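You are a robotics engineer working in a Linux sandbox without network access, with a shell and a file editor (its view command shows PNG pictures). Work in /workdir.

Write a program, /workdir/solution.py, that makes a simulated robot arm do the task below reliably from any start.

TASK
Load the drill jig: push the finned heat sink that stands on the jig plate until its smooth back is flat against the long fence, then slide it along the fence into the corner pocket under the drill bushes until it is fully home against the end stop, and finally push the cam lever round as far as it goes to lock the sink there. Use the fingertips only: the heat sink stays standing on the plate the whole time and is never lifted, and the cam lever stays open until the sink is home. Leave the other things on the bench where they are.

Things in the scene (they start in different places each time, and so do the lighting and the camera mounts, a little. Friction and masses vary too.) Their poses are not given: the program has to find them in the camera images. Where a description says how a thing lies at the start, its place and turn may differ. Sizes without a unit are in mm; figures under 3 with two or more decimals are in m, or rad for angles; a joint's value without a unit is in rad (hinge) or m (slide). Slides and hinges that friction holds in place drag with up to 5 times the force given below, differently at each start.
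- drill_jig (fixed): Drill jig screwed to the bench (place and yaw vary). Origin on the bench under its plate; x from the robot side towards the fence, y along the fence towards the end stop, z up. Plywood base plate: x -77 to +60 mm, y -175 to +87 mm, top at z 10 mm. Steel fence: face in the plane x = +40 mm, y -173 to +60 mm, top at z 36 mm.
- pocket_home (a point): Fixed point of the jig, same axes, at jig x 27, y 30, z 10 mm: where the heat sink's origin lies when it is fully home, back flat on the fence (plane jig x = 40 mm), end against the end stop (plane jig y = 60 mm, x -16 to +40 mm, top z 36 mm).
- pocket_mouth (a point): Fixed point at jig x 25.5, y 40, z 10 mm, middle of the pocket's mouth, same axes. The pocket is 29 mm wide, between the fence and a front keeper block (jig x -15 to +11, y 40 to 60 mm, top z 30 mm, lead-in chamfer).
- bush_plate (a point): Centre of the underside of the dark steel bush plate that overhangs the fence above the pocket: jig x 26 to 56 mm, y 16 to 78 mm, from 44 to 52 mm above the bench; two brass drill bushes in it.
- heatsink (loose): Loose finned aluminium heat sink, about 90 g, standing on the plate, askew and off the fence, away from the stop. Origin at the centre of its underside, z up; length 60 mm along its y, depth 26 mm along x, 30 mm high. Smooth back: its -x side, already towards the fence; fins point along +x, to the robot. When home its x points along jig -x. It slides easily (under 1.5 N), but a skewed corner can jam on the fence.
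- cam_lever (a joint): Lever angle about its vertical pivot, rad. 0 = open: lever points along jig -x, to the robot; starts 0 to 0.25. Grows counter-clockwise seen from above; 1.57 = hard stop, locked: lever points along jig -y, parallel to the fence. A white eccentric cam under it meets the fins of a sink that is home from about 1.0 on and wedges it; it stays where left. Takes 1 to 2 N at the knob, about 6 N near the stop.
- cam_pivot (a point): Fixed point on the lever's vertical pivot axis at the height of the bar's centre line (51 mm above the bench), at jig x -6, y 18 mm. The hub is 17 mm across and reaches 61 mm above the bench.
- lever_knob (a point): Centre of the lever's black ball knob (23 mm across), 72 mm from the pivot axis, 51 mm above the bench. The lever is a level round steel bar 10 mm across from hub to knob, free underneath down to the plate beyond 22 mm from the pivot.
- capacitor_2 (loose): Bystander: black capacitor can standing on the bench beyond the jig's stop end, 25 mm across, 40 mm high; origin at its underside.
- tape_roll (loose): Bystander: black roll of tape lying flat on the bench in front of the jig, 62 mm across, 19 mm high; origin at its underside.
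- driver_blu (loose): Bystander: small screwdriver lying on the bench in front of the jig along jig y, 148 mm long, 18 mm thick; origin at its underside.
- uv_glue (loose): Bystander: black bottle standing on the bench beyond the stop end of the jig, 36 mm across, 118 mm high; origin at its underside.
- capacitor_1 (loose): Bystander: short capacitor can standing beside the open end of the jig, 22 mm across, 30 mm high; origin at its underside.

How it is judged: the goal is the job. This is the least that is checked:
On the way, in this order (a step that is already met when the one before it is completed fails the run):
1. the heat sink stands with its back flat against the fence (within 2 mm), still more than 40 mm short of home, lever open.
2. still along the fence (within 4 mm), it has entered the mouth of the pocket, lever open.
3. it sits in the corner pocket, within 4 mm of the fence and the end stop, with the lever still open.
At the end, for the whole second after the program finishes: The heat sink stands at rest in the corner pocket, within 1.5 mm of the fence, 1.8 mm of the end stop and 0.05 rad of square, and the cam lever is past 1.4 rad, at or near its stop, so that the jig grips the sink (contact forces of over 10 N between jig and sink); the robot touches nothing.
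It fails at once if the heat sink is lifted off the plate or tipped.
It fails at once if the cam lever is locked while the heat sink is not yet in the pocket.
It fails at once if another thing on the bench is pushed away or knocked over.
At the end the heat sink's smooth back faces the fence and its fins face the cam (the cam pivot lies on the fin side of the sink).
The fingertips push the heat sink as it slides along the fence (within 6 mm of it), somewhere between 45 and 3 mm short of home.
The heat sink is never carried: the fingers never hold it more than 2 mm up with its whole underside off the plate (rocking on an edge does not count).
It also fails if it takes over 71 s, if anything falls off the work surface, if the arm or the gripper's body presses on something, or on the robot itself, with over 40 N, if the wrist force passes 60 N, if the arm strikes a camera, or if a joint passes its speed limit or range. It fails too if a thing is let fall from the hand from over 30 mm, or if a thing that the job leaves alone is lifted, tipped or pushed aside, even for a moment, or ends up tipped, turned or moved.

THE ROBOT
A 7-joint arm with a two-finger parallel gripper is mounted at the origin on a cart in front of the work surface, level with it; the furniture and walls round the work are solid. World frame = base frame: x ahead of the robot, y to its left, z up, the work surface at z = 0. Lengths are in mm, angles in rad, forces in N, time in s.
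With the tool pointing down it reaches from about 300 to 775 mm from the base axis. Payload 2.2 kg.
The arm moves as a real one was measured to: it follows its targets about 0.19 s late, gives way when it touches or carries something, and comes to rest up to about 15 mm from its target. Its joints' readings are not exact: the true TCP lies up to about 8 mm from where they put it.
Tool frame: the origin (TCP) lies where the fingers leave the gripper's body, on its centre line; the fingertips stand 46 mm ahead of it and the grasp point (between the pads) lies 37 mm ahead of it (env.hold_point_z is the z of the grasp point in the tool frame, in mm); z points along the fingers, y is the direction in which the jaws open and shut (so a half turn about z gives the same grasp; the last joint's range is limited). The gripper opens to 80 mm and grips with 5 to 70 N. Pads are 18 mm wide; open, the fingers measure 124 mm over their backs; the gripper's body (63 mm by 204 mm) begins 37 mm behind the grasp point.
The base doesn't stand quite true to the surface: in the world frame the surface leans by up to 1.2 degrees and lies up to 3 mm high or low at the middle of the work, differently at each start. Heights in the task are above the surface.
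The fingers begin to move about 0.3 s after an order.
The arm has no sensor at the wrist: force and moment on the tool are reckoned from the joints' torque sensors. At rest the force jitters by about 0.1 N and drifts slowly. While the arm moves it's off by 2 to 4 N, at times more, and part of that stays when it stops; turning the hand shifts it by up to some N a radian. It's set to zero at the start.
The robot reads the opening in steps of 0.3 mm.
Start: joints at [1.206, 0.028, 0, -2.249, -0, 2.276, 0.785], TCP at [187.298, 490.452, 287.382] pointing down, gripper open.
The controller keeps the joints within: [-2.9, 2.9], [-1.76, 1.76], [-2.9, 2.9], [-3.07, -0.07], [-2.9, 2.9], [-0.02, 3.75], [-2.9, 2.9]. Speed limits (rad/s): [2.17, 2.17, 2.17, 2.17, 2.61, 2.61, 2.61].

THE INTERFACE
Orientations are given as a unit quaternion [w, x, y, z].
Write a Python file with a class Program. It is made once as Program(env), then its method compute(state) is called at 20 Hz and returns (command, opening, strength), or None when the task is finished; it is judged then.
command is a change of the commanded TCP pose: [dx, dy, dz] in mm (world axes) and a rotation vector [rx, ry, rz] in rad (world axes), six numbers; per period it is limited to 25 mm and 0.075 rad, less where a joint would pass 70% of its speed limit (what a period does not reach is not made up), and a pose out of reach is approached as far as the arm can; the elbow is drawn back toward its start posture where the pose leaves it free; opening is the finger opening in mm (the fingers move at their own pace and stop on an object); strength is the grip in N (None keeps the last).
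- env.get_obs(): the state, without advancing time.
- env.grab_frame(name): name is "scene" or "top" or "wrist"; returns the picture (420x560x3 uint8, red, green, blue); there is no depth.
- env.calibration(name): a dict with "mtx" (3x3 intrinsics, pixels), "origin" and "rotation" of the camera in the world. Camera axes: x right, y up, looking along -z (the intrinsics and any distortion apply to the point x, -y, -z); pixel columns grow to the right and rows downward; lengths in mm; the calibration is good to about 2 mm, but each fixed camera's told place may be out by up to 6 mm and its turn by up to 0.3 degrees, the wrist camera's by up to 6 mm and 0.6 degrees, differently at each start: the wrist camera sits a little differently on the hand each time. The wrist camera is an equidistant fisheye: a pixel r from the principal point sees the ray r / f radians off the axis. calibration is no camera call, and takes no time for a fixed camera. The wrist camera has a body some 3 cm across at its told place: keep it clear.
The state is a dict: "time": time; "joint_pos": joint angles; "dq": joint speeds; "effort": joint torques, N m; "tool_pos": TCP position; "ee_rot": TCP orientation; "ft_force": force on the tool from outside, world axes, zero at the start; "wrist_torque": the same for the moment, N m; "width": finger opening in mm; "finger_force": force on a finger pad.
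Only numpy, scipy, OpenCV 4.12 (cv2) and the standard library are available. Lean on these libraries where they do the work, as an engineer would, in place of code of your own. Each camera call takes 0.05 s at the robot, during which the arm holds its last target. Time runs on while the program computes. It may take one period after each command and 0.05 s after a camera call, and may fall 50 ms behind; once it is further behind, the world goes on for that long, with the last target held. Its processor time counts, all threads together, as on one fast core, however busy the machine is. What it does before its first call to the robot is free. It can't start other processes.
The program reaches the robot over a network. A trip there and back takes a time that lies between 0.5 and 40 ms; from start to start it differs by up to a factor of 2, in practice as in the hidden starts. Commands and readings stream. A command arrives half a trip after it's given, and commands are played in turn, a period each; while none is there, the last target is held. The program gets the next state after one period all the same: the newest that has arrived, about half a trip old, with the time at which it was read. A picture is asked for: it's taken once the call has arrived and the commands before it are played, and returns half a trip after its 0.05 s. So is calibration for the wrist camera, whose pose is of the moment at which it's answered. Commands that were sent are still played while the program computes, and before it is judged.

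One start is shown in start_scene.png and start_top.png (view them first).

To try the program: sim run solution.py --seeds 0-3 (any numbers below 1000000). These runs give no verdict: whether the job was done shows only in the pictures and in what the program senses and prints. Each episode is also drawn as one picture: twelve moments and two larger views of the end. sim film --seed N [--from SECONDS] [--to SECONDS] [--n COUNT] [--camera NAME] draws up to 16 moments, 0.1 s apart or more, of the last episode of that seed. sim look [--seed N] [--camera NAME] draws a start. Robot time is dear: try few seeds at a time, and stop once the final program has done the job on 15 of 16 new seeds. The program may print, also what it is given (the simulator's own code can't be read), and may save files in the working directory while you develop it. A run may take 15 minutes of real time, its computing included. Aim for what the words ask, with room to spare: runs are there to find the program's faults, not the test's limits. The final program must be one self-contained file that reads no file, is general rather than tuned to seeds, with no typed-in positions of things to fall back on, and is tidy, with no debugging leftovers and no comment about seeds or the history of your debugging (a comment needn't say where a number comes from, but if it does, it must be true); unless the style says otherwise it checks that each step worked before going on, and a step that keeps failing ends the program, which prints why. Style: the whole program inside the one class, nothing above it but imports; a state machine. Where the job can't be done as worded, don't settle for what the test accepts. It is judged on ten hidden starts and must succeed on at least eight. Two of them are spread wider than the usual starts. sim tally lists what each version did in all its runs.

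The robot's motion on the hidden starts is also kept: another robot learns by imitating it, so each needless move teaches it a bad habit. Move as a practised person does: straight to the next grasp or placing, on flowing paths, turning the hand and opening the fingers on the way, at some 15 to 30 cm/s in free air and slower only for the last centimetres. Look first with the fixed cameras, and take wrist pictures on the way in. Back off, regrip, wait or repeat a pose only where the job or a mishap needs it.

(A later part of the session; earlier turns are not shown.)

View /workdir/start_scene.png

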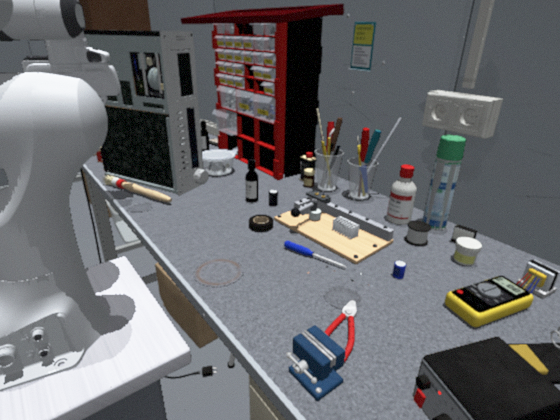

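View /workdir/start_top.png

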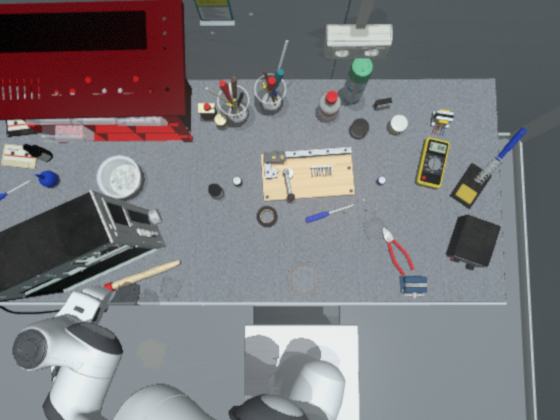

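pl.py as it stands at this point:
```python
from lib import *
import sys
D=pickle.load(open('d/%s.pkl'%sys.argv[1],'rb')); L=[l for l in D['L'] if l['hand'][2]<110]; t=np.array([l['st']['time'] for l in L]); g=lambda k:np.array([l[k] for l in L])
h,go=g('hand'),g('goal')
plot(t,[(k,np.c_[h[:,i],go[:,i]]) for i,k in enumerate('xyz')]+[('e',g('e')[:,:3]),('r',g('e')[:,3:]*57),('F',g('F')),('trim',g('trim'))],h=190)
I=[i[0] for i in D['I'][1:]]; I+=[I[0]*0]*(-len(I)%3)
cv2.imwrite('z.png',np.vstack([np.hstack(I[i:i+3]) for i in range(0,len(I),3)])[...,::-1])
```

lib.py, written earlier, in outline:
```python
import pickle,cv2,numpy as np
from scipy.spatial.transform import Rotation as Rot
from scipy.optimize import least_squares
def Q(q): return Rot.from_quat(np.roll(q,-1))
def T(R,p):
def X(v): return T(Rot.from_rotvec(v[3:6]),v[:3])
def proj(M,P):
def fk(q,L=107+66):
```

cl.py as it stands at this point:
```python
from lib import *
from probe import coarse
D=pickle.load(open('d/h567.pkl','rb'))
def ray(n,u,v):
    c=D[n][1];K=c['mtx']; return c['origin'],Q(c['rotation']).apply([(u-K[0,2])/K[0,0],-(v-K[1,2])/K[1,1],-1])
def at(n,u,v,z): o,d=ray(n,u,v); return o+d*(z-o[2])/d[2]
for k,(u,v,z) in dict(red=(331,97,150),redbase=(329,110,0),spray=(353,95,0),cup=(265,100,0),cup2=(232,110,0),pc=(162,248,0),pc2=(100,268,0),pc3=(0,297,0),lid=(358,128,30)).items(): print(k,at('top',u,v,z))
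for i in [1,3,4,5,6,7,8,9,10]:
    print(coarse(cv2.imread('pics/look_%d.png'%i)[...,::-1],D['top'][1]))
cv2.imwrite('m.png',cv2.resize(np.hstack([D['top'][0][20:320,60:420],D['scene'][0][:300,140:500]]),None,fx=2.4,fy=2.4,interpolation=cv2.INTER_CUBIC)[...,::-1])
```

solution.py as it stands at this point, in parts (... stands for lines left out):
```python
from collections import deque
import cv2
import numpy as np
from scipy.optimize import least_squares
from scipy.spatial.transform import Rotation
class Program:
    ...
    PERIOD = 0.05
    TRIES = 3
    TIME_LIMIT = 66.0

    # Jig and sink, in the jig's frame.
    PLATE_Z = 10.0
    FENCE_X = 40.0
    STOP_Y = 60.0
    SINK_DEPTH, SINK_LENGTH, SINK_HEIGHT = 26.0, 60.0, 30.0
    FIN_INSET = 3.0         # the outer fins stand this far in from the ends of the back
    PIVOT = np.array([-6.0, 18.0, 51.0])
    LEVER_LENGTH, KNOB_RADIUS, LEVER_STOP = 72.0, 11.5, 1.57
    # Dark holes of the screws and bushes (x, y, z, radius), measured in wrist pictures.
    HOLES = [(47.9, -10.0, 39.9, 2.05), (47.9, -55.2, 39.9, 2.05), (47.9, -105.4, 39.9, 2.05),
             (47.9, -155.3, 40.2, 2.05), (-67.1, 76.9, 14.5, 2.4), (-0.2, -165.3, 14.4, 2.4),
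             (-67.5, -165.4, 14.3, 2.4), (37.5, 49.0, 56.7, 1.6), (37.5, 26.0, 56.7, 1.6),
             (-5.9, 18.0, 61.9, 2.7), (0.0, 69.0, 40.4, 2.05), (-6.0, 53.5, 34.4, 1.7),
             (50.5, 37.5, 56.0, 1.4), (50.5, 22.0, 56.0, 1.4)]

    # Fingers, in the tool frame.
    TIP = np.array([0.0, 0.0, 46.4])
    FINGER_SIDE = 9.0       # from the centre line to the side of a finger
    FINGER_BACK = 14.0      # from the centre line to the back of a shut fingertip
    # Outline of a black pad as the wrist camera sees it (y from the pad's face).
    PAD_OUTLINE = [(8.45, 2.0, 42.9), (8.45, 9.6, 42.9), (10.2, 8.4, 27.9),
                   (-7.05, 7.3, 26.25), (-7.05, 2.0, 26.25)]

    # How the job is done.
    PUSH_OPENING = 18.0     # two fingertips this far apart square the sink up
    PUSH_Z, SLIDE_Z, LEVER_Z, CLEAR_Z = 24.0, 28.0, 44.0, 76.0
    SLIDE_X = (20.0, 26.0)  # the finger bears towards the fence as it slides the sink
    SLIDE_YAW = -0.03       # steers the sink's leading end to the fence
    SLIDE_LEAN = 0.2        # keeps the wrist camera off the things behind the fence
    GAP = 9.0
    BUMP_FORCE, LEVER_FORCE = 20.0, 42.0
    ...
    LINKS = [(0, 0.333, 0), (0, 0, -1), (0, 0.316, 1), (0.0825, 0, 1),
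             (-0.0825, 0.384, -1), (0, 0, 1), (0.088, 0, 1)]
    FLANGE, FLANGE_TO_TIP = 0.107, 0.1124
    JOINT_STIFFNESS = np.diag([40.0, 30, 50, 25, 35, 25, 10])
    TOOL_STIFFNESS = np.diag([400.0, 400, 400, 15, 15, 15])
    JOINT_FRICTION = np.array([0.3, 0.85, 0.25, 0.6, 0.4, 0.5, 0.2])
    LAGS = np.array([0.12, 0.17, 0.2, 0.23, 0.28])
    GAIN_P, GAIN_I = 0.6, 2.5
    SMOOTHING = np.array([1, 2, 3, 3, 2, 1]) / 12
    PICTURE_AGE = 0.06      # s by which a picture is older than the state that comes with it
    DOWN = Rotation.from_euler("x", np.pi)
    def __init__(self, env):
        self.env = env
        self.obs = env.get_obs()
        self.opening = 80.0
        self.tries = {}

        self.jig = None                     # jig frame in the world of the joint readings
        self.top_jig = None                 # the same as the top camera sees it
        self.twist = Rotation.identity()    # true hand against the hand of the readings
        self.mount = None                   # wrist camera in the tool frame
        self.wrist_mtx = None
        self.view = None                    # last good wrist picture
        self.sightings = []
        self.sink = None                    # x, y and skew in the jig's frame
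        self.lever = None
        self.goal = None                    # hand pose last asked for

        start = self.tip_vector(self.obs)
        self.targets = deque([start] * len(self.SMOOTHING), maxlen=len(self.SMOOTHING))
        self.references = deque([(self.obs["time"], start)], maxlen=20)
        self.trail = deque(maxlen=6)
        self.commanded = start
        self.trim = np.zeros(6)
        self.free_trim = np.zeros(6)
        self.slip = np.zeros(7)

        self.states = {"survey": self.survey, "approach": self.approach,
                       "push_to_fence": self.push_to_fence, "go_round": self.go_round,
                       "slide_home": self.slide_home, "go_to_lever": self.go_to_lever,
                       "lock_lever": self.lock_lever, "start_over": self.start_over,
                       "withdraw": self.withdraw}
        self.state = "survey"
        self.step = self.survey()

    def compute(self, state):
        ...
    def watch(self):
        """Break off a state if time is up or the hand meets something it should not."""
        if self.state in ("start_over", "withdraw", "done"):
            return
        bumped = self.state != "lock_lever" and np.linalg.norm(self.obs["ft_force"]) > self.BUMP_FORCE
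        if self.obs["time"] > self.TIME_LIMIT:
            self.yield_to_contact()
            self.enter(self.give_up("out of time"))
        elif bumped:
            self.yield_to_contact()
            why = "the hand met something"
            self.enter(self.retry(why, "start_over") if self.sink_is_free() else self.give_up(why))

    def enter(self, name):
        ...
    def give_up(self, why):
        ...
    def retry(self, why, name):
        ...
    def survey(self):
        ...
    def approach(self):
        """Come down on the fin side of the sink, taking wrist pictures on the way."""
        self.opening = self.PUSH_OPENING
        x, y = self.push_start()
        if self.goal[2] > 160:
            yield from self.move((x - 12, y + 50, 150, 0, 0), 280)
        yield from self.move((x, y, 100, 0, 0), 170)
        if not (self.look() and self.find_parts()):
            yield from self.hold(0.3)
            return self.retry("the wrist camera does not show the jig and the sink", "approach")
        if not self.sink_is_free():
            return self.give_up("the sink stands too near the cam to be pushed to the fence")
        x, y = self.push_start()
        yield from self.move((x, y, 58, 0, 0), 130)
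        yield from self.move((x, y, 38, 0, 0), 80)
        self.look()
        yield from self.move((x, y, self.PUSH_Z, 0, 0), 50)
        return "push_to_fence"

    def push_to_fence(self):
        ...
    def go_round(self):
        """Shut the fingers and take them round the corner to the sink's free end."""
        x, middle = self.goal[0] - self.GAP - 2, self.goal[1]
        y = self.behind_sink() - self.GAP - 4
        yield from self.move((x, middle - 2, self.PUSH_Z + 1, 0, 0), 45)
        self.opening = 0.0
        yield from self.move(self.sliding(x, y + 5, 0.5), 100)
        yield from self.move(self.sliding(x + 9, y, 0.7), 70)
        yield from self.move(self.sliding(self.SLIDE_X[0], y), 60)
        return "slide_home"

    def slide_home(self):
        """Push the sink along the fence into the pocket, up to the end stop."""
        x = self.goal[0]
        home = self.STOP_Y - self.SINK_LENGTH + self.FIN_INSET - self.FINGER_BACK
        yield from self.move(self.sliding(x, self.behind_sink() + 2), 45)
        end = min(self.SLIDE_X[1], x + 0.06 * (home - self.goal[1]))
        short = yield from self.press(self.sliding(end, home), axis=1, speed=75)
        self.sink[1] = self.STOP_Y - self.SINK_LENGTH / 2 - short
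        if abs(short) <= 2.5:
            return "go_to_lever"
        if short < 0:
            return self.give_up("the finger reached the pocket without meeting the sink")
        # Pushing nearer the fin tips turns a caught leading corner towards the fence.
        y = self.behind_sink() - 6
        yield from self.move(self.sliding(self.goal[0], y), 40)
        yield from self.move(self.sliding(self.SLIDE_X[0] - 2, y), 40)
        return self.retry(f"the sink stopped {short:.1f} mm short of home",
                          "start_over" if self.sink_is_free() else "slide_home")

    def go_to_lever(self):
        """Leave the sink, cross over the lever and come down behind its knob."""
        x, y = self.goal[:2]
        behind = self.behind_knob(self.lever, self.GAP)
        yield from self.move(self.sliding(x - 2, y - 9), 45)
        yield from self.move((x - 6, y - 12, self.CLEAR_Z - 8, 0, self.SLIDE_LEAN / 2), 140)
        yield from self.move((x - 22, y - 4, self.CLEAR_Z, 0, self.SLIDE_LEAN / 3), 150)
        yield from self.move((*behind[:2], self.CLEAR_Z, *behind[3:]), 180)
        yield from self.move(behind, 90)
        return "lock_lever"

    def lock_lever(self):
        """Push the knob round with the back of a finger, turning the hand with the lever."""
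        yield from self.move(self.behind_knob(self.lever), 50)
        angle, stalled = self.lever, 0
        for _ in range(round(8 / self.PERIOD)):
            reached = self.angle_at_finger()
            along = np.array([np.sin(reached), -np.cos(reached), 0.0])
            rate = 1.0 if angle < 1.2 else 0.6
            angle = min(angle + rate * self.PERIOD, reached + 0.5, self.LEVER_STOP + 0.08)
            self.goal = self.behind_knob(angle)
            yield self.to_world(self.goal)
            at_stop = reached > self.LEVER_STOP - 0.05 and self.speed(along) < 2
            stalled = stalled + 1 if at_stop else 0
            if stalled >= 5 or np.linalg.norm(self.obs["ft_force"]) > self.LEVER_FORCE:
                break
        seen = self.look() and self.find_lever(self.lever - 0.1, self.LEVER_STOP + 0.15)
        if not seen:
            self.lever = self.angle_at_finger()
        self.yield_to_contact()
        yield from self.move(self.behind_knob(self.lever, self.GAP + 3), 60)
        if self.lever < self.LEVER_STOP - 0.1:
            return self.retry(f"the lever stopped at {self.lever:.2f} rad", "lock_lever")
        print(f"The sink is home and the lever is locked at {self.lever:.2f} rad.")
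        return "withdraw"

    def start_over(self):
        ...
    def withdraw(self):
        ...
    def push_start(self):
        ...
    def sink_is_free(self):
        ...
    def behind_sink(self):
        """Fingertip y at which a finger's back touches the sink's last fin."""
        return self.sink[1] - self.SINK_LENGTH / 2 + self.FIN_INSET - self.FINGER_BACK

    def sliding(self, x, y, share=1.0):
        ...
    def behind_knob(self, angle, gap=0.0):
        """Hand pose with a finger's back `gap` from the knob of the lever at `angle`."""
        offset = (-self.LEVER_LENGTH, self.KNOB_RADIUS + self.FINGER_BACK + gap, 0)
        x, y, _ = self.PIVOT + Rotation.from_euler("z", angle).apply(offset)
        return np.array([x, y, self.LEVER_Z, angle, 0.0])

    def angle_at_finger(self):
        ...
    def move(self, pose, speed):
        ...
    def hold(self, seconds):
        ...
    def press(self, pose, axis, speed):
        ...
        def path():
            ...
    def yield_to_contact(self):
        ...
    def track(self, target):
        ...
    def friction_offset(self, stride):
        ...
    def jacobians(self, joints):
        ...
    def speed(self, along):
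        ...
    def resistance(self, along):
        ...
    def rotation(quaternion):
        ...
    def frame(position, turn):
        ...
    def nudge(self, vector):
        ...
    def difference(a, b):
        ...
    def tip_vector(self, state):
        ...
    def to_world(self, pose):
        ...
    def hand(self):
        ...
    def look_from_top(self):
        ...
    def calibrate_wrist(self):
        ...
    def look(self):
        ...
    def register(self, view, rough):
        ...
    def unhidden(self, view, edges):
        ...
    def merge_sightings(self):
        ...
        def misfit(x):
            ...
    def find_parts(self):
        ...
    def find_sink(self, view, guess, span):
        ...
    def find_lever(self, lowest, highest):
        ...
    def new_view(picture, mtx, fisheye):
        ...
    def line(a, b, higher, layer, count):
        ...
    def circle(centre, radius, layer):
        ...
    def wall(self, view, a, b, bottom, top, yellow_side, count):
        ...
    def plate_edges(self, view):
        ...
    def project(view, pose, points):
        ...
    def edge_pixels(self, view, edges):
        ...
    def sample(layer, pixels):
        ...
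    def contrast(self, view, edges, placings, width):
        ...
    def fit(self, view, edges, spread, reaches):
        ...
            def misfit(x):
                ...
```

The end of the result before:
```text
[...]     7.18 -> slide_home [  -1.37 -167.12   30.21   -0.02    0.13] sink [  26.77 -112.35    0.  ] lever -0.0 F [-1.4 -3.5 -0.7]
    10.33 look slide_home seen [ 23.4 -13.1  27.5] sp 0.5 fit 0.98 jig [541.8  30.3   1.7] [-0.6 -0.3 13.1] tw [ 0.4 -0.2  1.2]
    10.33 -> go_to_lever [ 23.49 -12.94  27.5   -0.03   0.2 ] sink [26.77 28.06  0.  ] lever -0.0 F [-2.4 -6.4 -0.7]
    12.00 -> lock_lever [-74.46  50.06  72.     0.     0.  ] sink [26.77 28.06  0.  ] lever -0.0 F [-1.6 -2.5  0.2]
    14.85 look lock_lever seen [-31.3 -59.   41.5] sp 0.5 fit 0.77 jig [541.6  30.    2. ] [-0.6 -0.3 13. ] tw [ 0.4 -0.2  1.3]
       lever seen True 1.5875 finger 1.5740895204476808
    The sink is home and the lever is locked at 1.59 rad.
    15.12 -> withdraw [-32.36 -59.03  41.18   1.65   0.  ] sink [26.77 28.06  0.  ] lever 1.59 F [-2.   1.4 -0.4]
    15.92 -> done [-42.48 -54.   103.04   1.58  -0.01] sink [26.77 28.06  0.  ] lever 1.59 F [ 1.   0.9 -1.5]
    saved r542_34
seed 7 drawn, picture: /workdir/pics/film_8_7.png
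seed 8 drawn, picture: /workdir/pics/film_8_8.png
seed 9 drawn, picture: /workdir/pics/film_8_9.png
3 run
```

```bash
cd /workdir; python3 pl.py r596_66; cat > hm.py <<'E'
from lib import *
import sys
# rectified view of the sink's top (z=40) at every close look, with the home outline
rows=[]
for f in sys.argv[1:]:
    D=pickle.load(open('d/%s.pkl'%f,'rb')); out=[]
    for im,M,t,n in D['I']:
        if n not in('slide_home','lock_lever','push_to_fence'): continue
        y0=30 if n!='push_to_fence' else inv(M)[1,3]-12+22; S=11
        x,y=np.meshgrid(np.arange(46,6,-1/S),np.arange(y0+2,y0-44,-1/S),indexing='ij'); q=proj(M,np.c_[x.ravel(),y.ravel(),np.full(x.size,40)]).reshape(*x.shape,2)
        z=cv2.remap(im,np.float32(q),None,cv2.INTER_CUBIC)
        for xx in (40,14): z[int((46-xx)*S),::4]=(255,0,0)
        if y0==30: z[::4,32*S]=(255,0,0)
        cv2.putText(z,f+' '+n,(3,14),0,.5,(0,255,0)); out.append(z[:440,:500])
    rows.append(np.hstack((out+[out[0]*0]*4)[:4]))
cv2.imwrite('z.png',np.vstack(rows)[...,::-1])
E
python3 hm.py r596_66 r583_109 r542_34
```

View /workdir/z.png

View /workdir/m.png

View /workdir/pics/film_8_8.png

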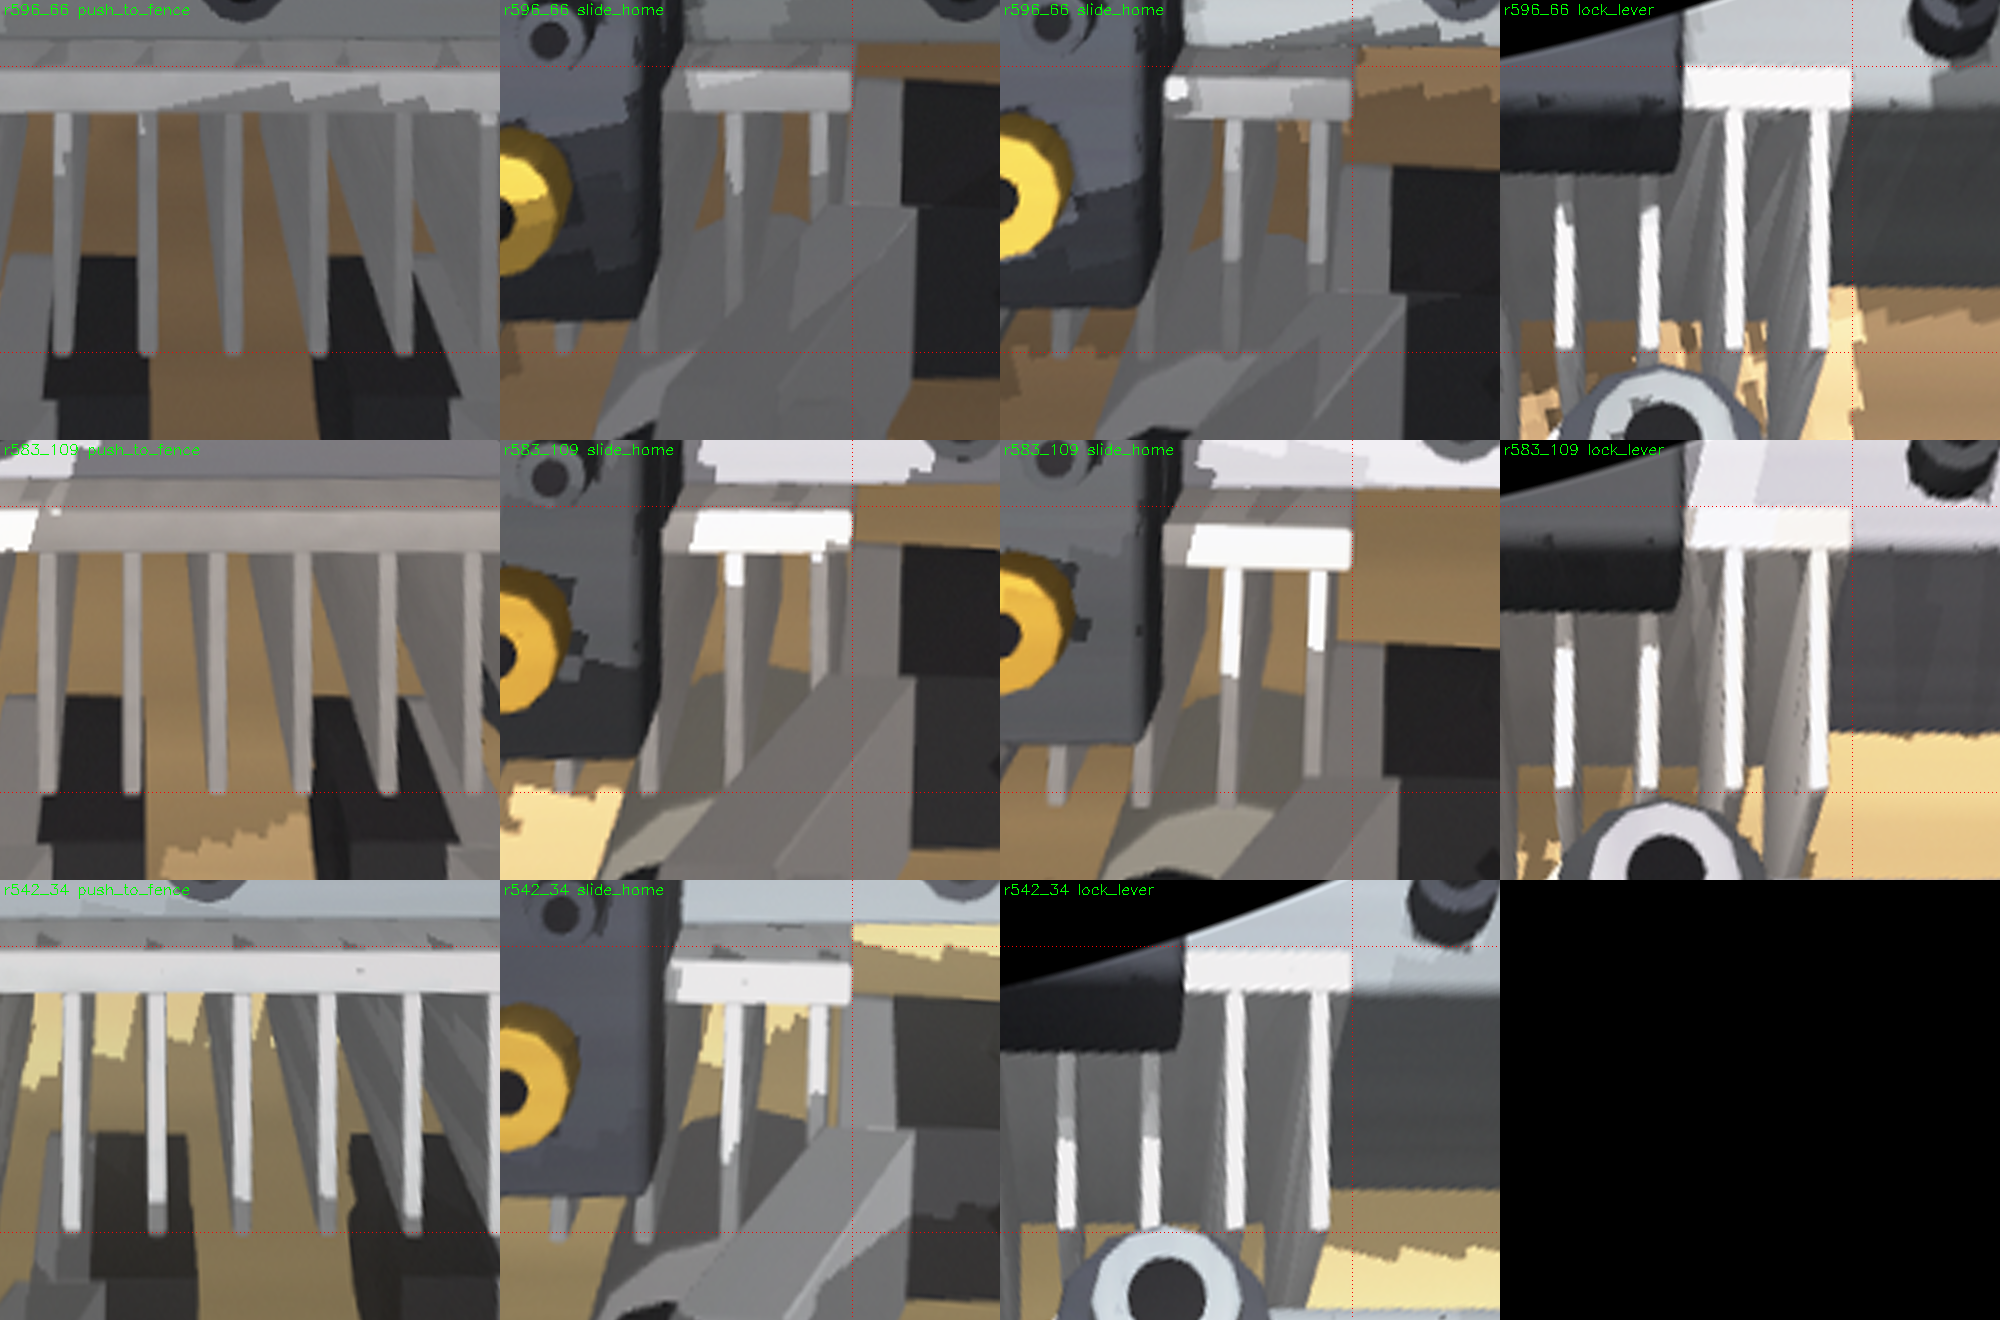

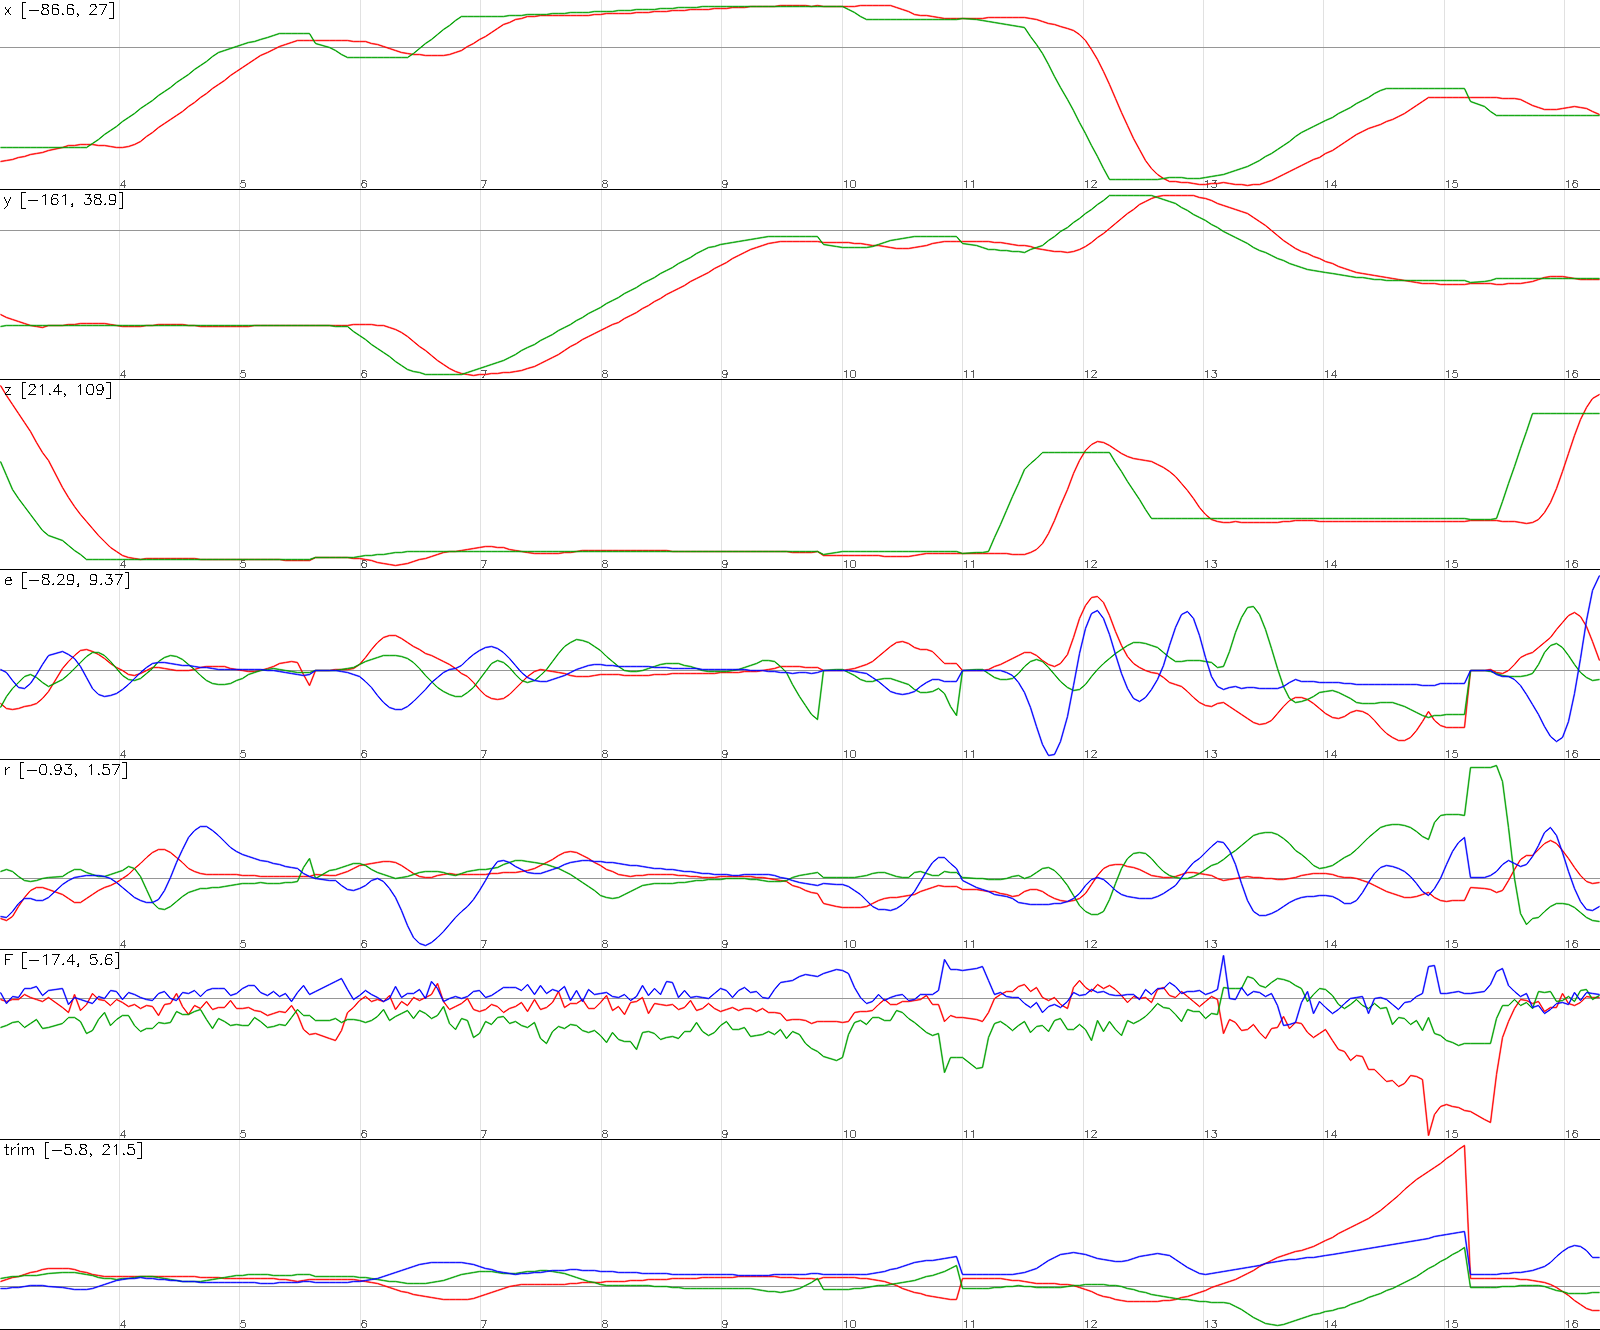

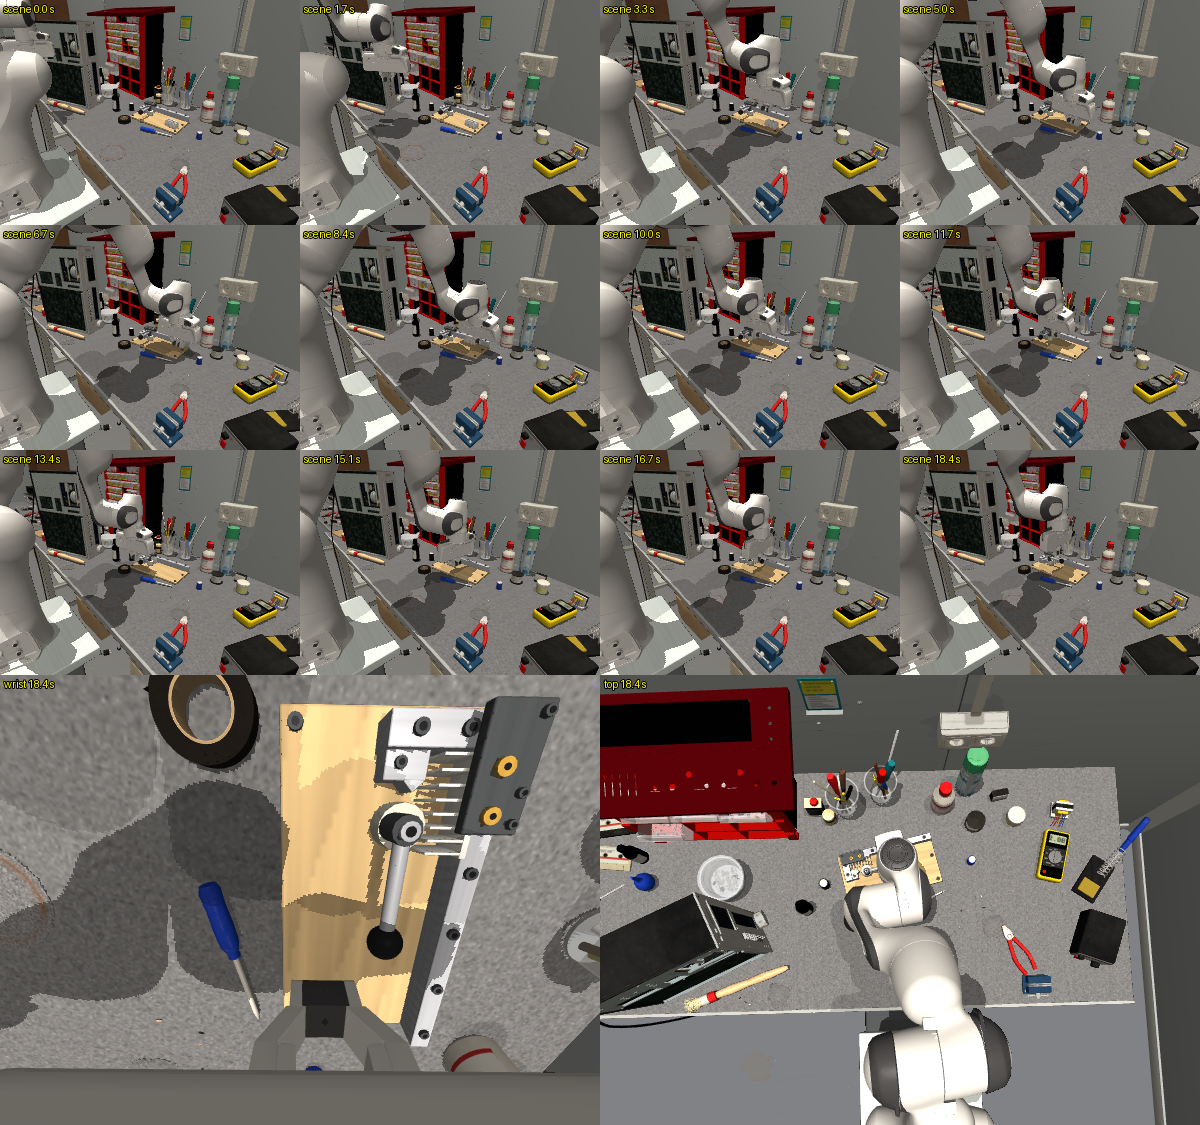

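```bash
cd /workdir; cat > ed3.py <<'E'
exec(open('edlib.py').read())
rep("    FIN_INSET = 3.0         # the outer fins stand this far in from the ends of the back\n","")
s=s.replace(" + self.FIN_INSET","")
rep("FINGER_BACK = 14.0","FINGER_BACK = 13.5")
rep("touches the sink's last fin","touches the sink's free end")
rep("self.behind_sink() - self.GAP - 4","self.behind_sink() - self.GAP - 2")
rep("""            yield from self.move((x - 12, y + 50, 150, 0, 0), 280)
""","""            # The swing bows in towards the base, away from tall things at the side of the bench.
            above = np.array([x - 20, y + 45, 150, 0, 0])
            to_base = np.linalg.inv(self.jig)[:2, 3] - (self.goal + above)[:2] / 2
            yield from self.move(above, 265, bow=0.16 * to_base)
""")
method('move','''
    def move(self, pose, speed, bow=(0, 0)):
        """Go to a pose, straight or bowed by `bow` in x and y at half way.
        Tracking rounds the corners, so moves flow into each other."""
        start, way = self.goal, np.array(pose, float) - self.goal
        duration = max(np.linalg.norm(way[:3]) / speed, abs(way[3:]).max() / self.TURN_RATE)
        for share in np.linspace(0, 1, max(1, round(duration / self.PERIOD)) + 1)[1:]:
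            self.goal = start + share * way + 4 * share * (1 - share) * np.r_[bow, 0, 0, 0]
            yield self.to_world(self.goal)
''')
rep("    GAP = 9.0\n","    KNOB_INSET = 4.0        # the finger keeps inside the knob's arc, so it cannot slip off outwards\n    GAP = 9.0\n    TURN_RATE = 1.0\n")
rep("offset = (-self.LEVER_LENGTH,","offset = (self.KNOB_INSET - self.LEVER_LENGTH,")
rep("rate = 1.0 if angle < 1.2 else 0.6","rate = self.TURN_RATE * (1.0 if angle < 1.2 else 0.6)")
rep("self.CLEAR_Z, *behind[3:]), 180)","self.CLEAR_Z, *behind[3:]), 150)")
open('solution.py','w').write(s)
E
python3 ed3.py
for s in $(seq 100 139); do cp "$(sim look --seed $s --camera top | cut -d' ' -f2)" d/top_$s.png; done
cat > tv4.py <<'E'
from lib import *
from solution import Program
D=pickle.load(open('d/h567.pkl','rb'))
class Env:
    def get_obs(s): return D['im'][0][2]
    def calibration(s,n): return D['top'][1]
    def grab_frame(s,n): return s.top
class P(Program):
    def fit(s,v,*a): s.sc=super().fit(v,*a); s.v=v; return s.sc
    def contrast(s,*a): c=super().contrast(*a); s.m=max(s.m,c.max()); return c
e=Env(); p=P(e); out=[]
for i in range(100,140):
    e.top=cv2.imread('d/top_%d.png'%i)[...,::-1].copy(); p.m=0; ok=p.look_from_top(); print(i,ok,'%.2f %.2f'%(p.sc,p.m),p.jig[:2,3],np.arctan2(p.jig[1,0],p.jig[0,0]).round(2),p.sink)
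    x,y=np.meshgrid(np.arange(80,-110,-1.),np.arange(120,-210,-1.),indexing='ij'); q=p.project(p.v,p.v['pose'],np.stack([x,y,x*0+10],-1)); z=cv2.remap(e.top,np.float32(q),None,cv2.INTER_CUBIC)
    cv2.rectangle(z,(33,20),(295,157),(255,0,0)); b=Rot.from_euler('z',p.sink[2]).apply([[13,30,0],[13,-30,0],[-13,-30,0],[-13,30,0]])[:,:2]+p.sink[:2]
    cv2.polylines(z,[np.int32(np.c_[120-b[:,1],80-b[:,0]])],True,(0,0,255)); cv2.putText(z,str(i),(3,14),0,.5,(0,255,0)); out.append(z)
cv2.imwrite('m.png',np.vstack([np.hstack(out[i:i+5]) for i in range(0,40,5)])[...,::-1])
E
python3 tv4.py
```

View /workdir/m.png

```text
100 True 0.85 0.30 [481.13 143.48] -0.4 [ -0.8  -98.4   -0.08]
101 True 0.98 0.34 [577.17 136.21] 0.02 [ -27.8  -108.8     0.15]
102 True 0.98 0.39 [561.66 -26.72] -0.16 [ -43.6  -115.6     0.27]
103 True 0.98 0.24 [508.69 120.27] 0.26 [-24.   -93.     0.35]
104 True 0.85 0.30 [506.42  54.46] -0.32 [ -9.8  -92.4   -0.15]
105 True 0.98 0.24 [592.58  79.79] 0.01 [-10.6  -98.4    0.25]
106 True 0.83 0.38 [494.52  66.97] -0.07 [ -36.   -118.6    -0.13]
107 True 0.98 0.35 [497.95  61.52] 0.18 [ -33.  -127.6    0.2]
108 True 0.84 0.43 [528.43  30.54] -0.17 [ -19.6 -126.     0.3]
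109 True 0.80 0.32 [461.89 124.79] -0.17 [-45.8  -96.8    0.07]
110 True 0.91 0.43 [507.68  37.64] -0.05 [-26.4  -61.6    0.05]
111 True 0.71 0.42 [558.59  38.36] 0.13 [-39.   -53.4    0.52]
112 True 0.95 0.34 [503.99  82.17] -0.4 [ -48.8  -125.4    -0.05]
113 True 0.98 0.28 [513.66   2.89] 0.03 [-30.8 -80.4  -0.2]
114 True 0.97 0.31 [550.88  70.87] 0.13 [-33.8  -78.8   -0.15]
115 True 0.98 0.28 [507.08  41.29] 0.23 [-19.6 -99.8  -0.1]
116 True 0.80 0.24 [490.16  99.62] 0.31 [-24.8  -58.6   -0.13]
117 True 0.98 0.40 [492.6   78.53] -0.17 [ -39.8  -126.8    -0.23]
118 True 0.98 0.25 [548.92  53.3 ] -0.27 [ -48.   -103.6     0.12]
119 True 0.98 0.36 [497.85 149.27] -0.29 [-12.8 -90.8  -0.2]
120 True 0.98 0.29 [586.58  44.99] 0.1 [ -27.8  -101.4    -0.03]
121 True 0.98 0.31 [495.14  30.83] 0.04 [ -15.  -129.    -0.4]
122 True 0.78 0.40 [545.51  -5.62] -0.23 [ -9.8 -76.6   0.1]
123 True 0.87 0.39 [619.09 -32.37] -0.3 [-36.8  -78.    -0.23]
124 True 0.98 0.30 [457.12 134.58] 0.18 [-24.   -81.8   -0.13]
125 True 0.88 0.25 [534.76 136.43] -0.3 [ -42.   -129.     -0.15]
126 True 0.78 0.31 [579.77 128.47] 0.37 [-29.4  -63.     0.07]
127 True 0.85 0.34 [504.65  91.47] 0.3 [-46.6  -63.     0.15]
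128 True 0.83 0.37 [572.45 -23.8 ] -0.08 [-29.2  -59.4    0.47]
129 True 0.84 0.40 [504.91  84.17] 0.26 [-43.6  -67.6   -0.08]
130 True 0.98 0.31 [538.83  23.06] -0.08 [-42.   -67.6    0.17]
131 True 0.99 0.36 [587.83  31.8 ] -0.33 [  -9.   -121.6    -0.28]
132 True 0.98 0.44 [599.1  115.97] 0.25 [-24.8  -71.4    0.52]
133 True 0.98 0.40 [494.34   2.21] 0.05 [  -4.6  -112.6     0.05]
134 True 0.76 0.41 [501.47  -6.06] 0.21 [ -38.2  -104.4     0.37]
135 False 0.76 0.00 [501.47  -6.06] 0.21 [ -38.2  -104.4     0.37]
136 False 0.99 0.18 [501.47  -6.06] 0.21 [ -38.2  -104.4     0.37]
137 True 0.82 0.25 [566.97 -23.04] 0.09 [ -39.8 -116.4   -0.3]
138 True 0.98 0.29 [538.01  35.07] 0.32 [ -33.   -105.     -0.68]
139 True 0.98 0.29 [468.03 106.25] -0.4 [ -30.  -100.6    0.2]
```

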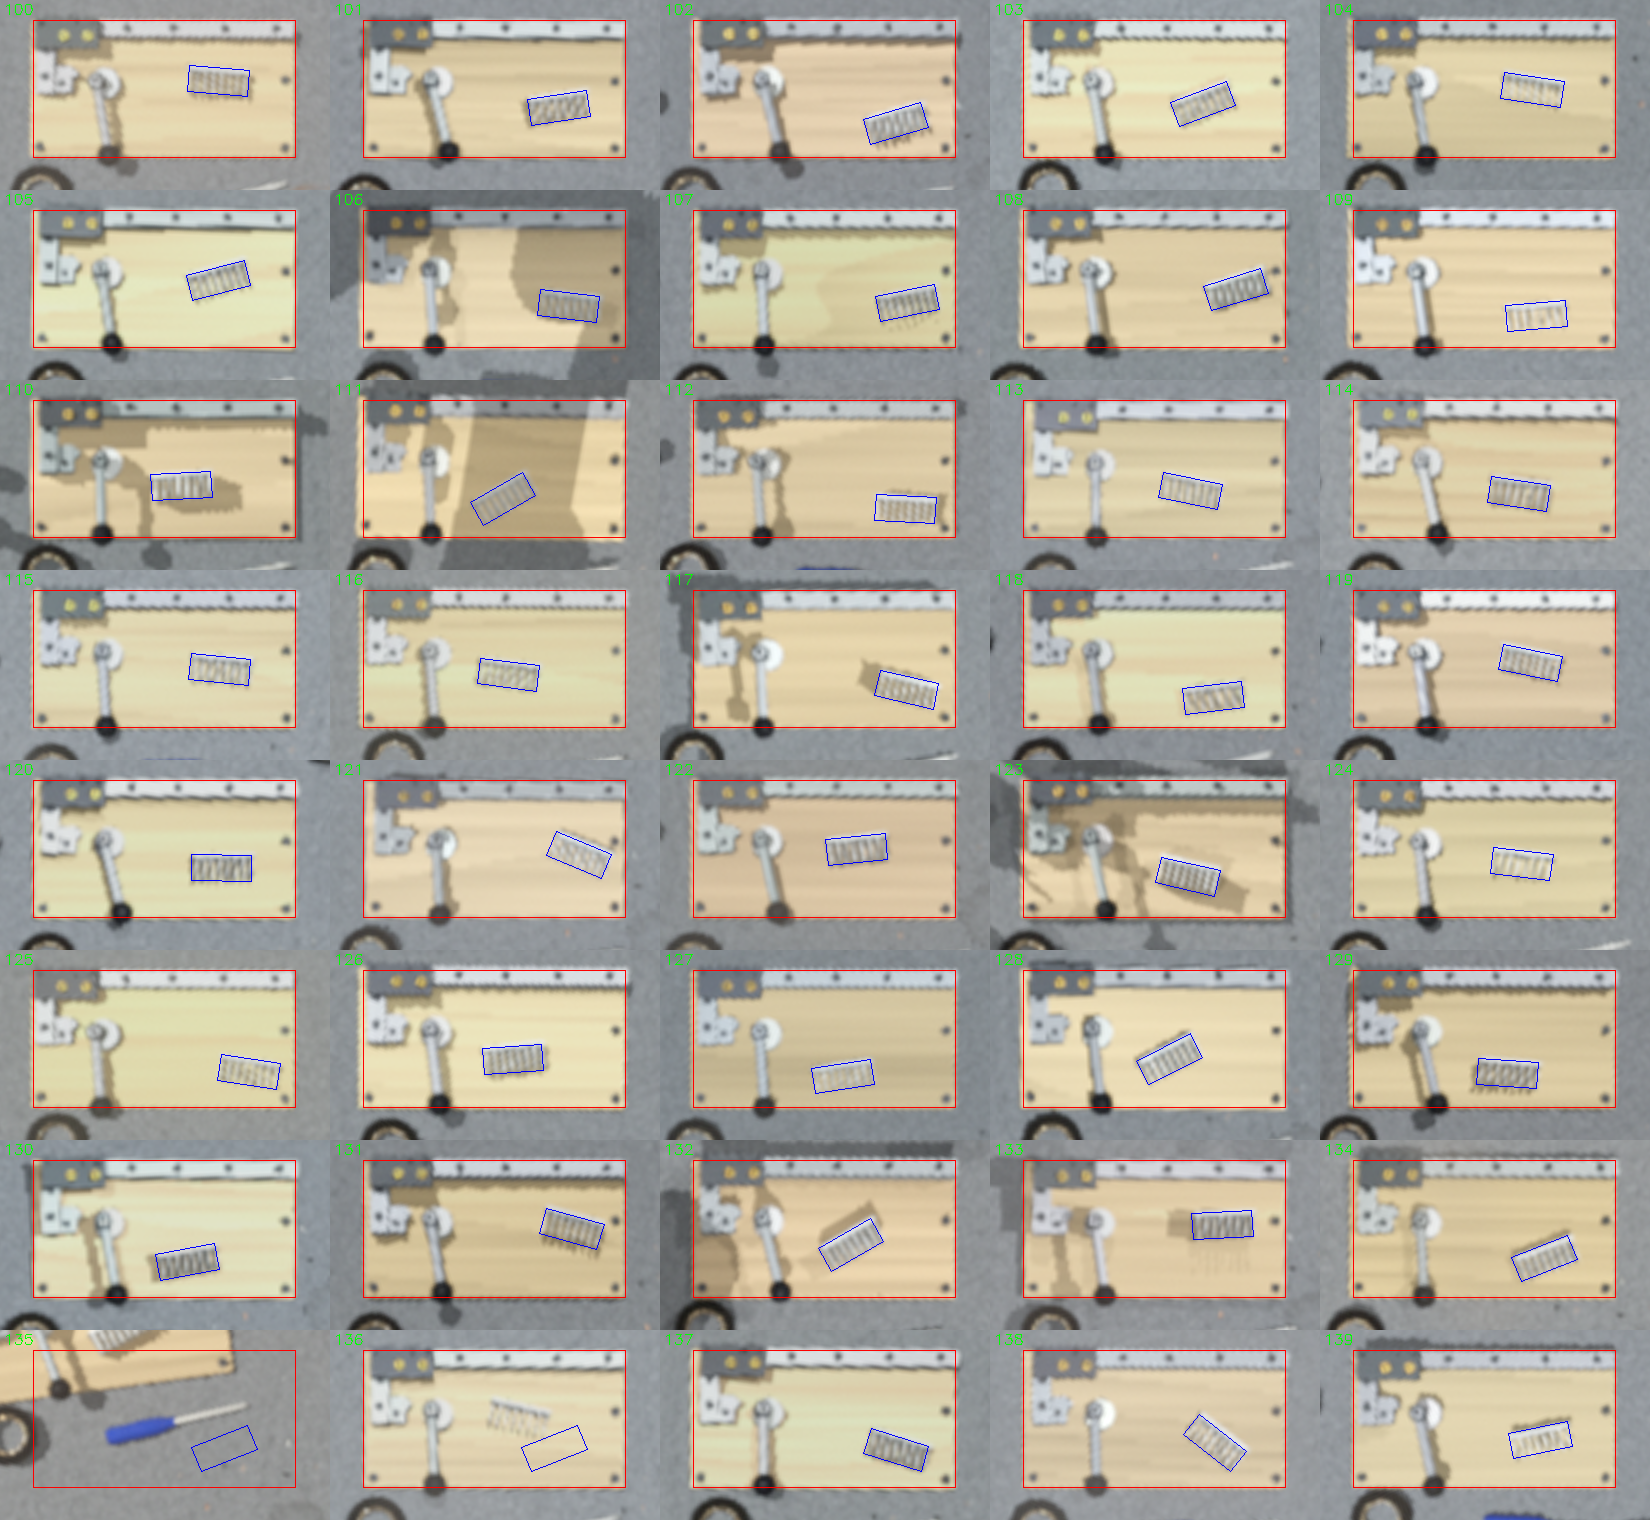

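```bash
cd /workdir; python3 - <<'E'
import cv2,numpy as np
from solution import Program as P
out=[]
for i in (135,136,100):
    im=cv2.imread('d/top_%d.png'%i); v=P.new_view(im[...,::-1],None,False); y=v['layers'][0]
    m=cv2.morphologyEx(np.uint8(y>.25),cv2.MORPH_OPEN,np.ones((3,3)))
    out.append(np.hstack([im[100:280,180:420],cv2.cvtColor(np.uint8(y*255),8)[100:280,180:420],cv2.cvtColor(m*255,8)[100:280,180:420]]))
cv2.imwrite('m.png',cv2.resize(np.vstack(out),None,fx=2.2,fy=2.2))
E
```

View /workdir/m.png

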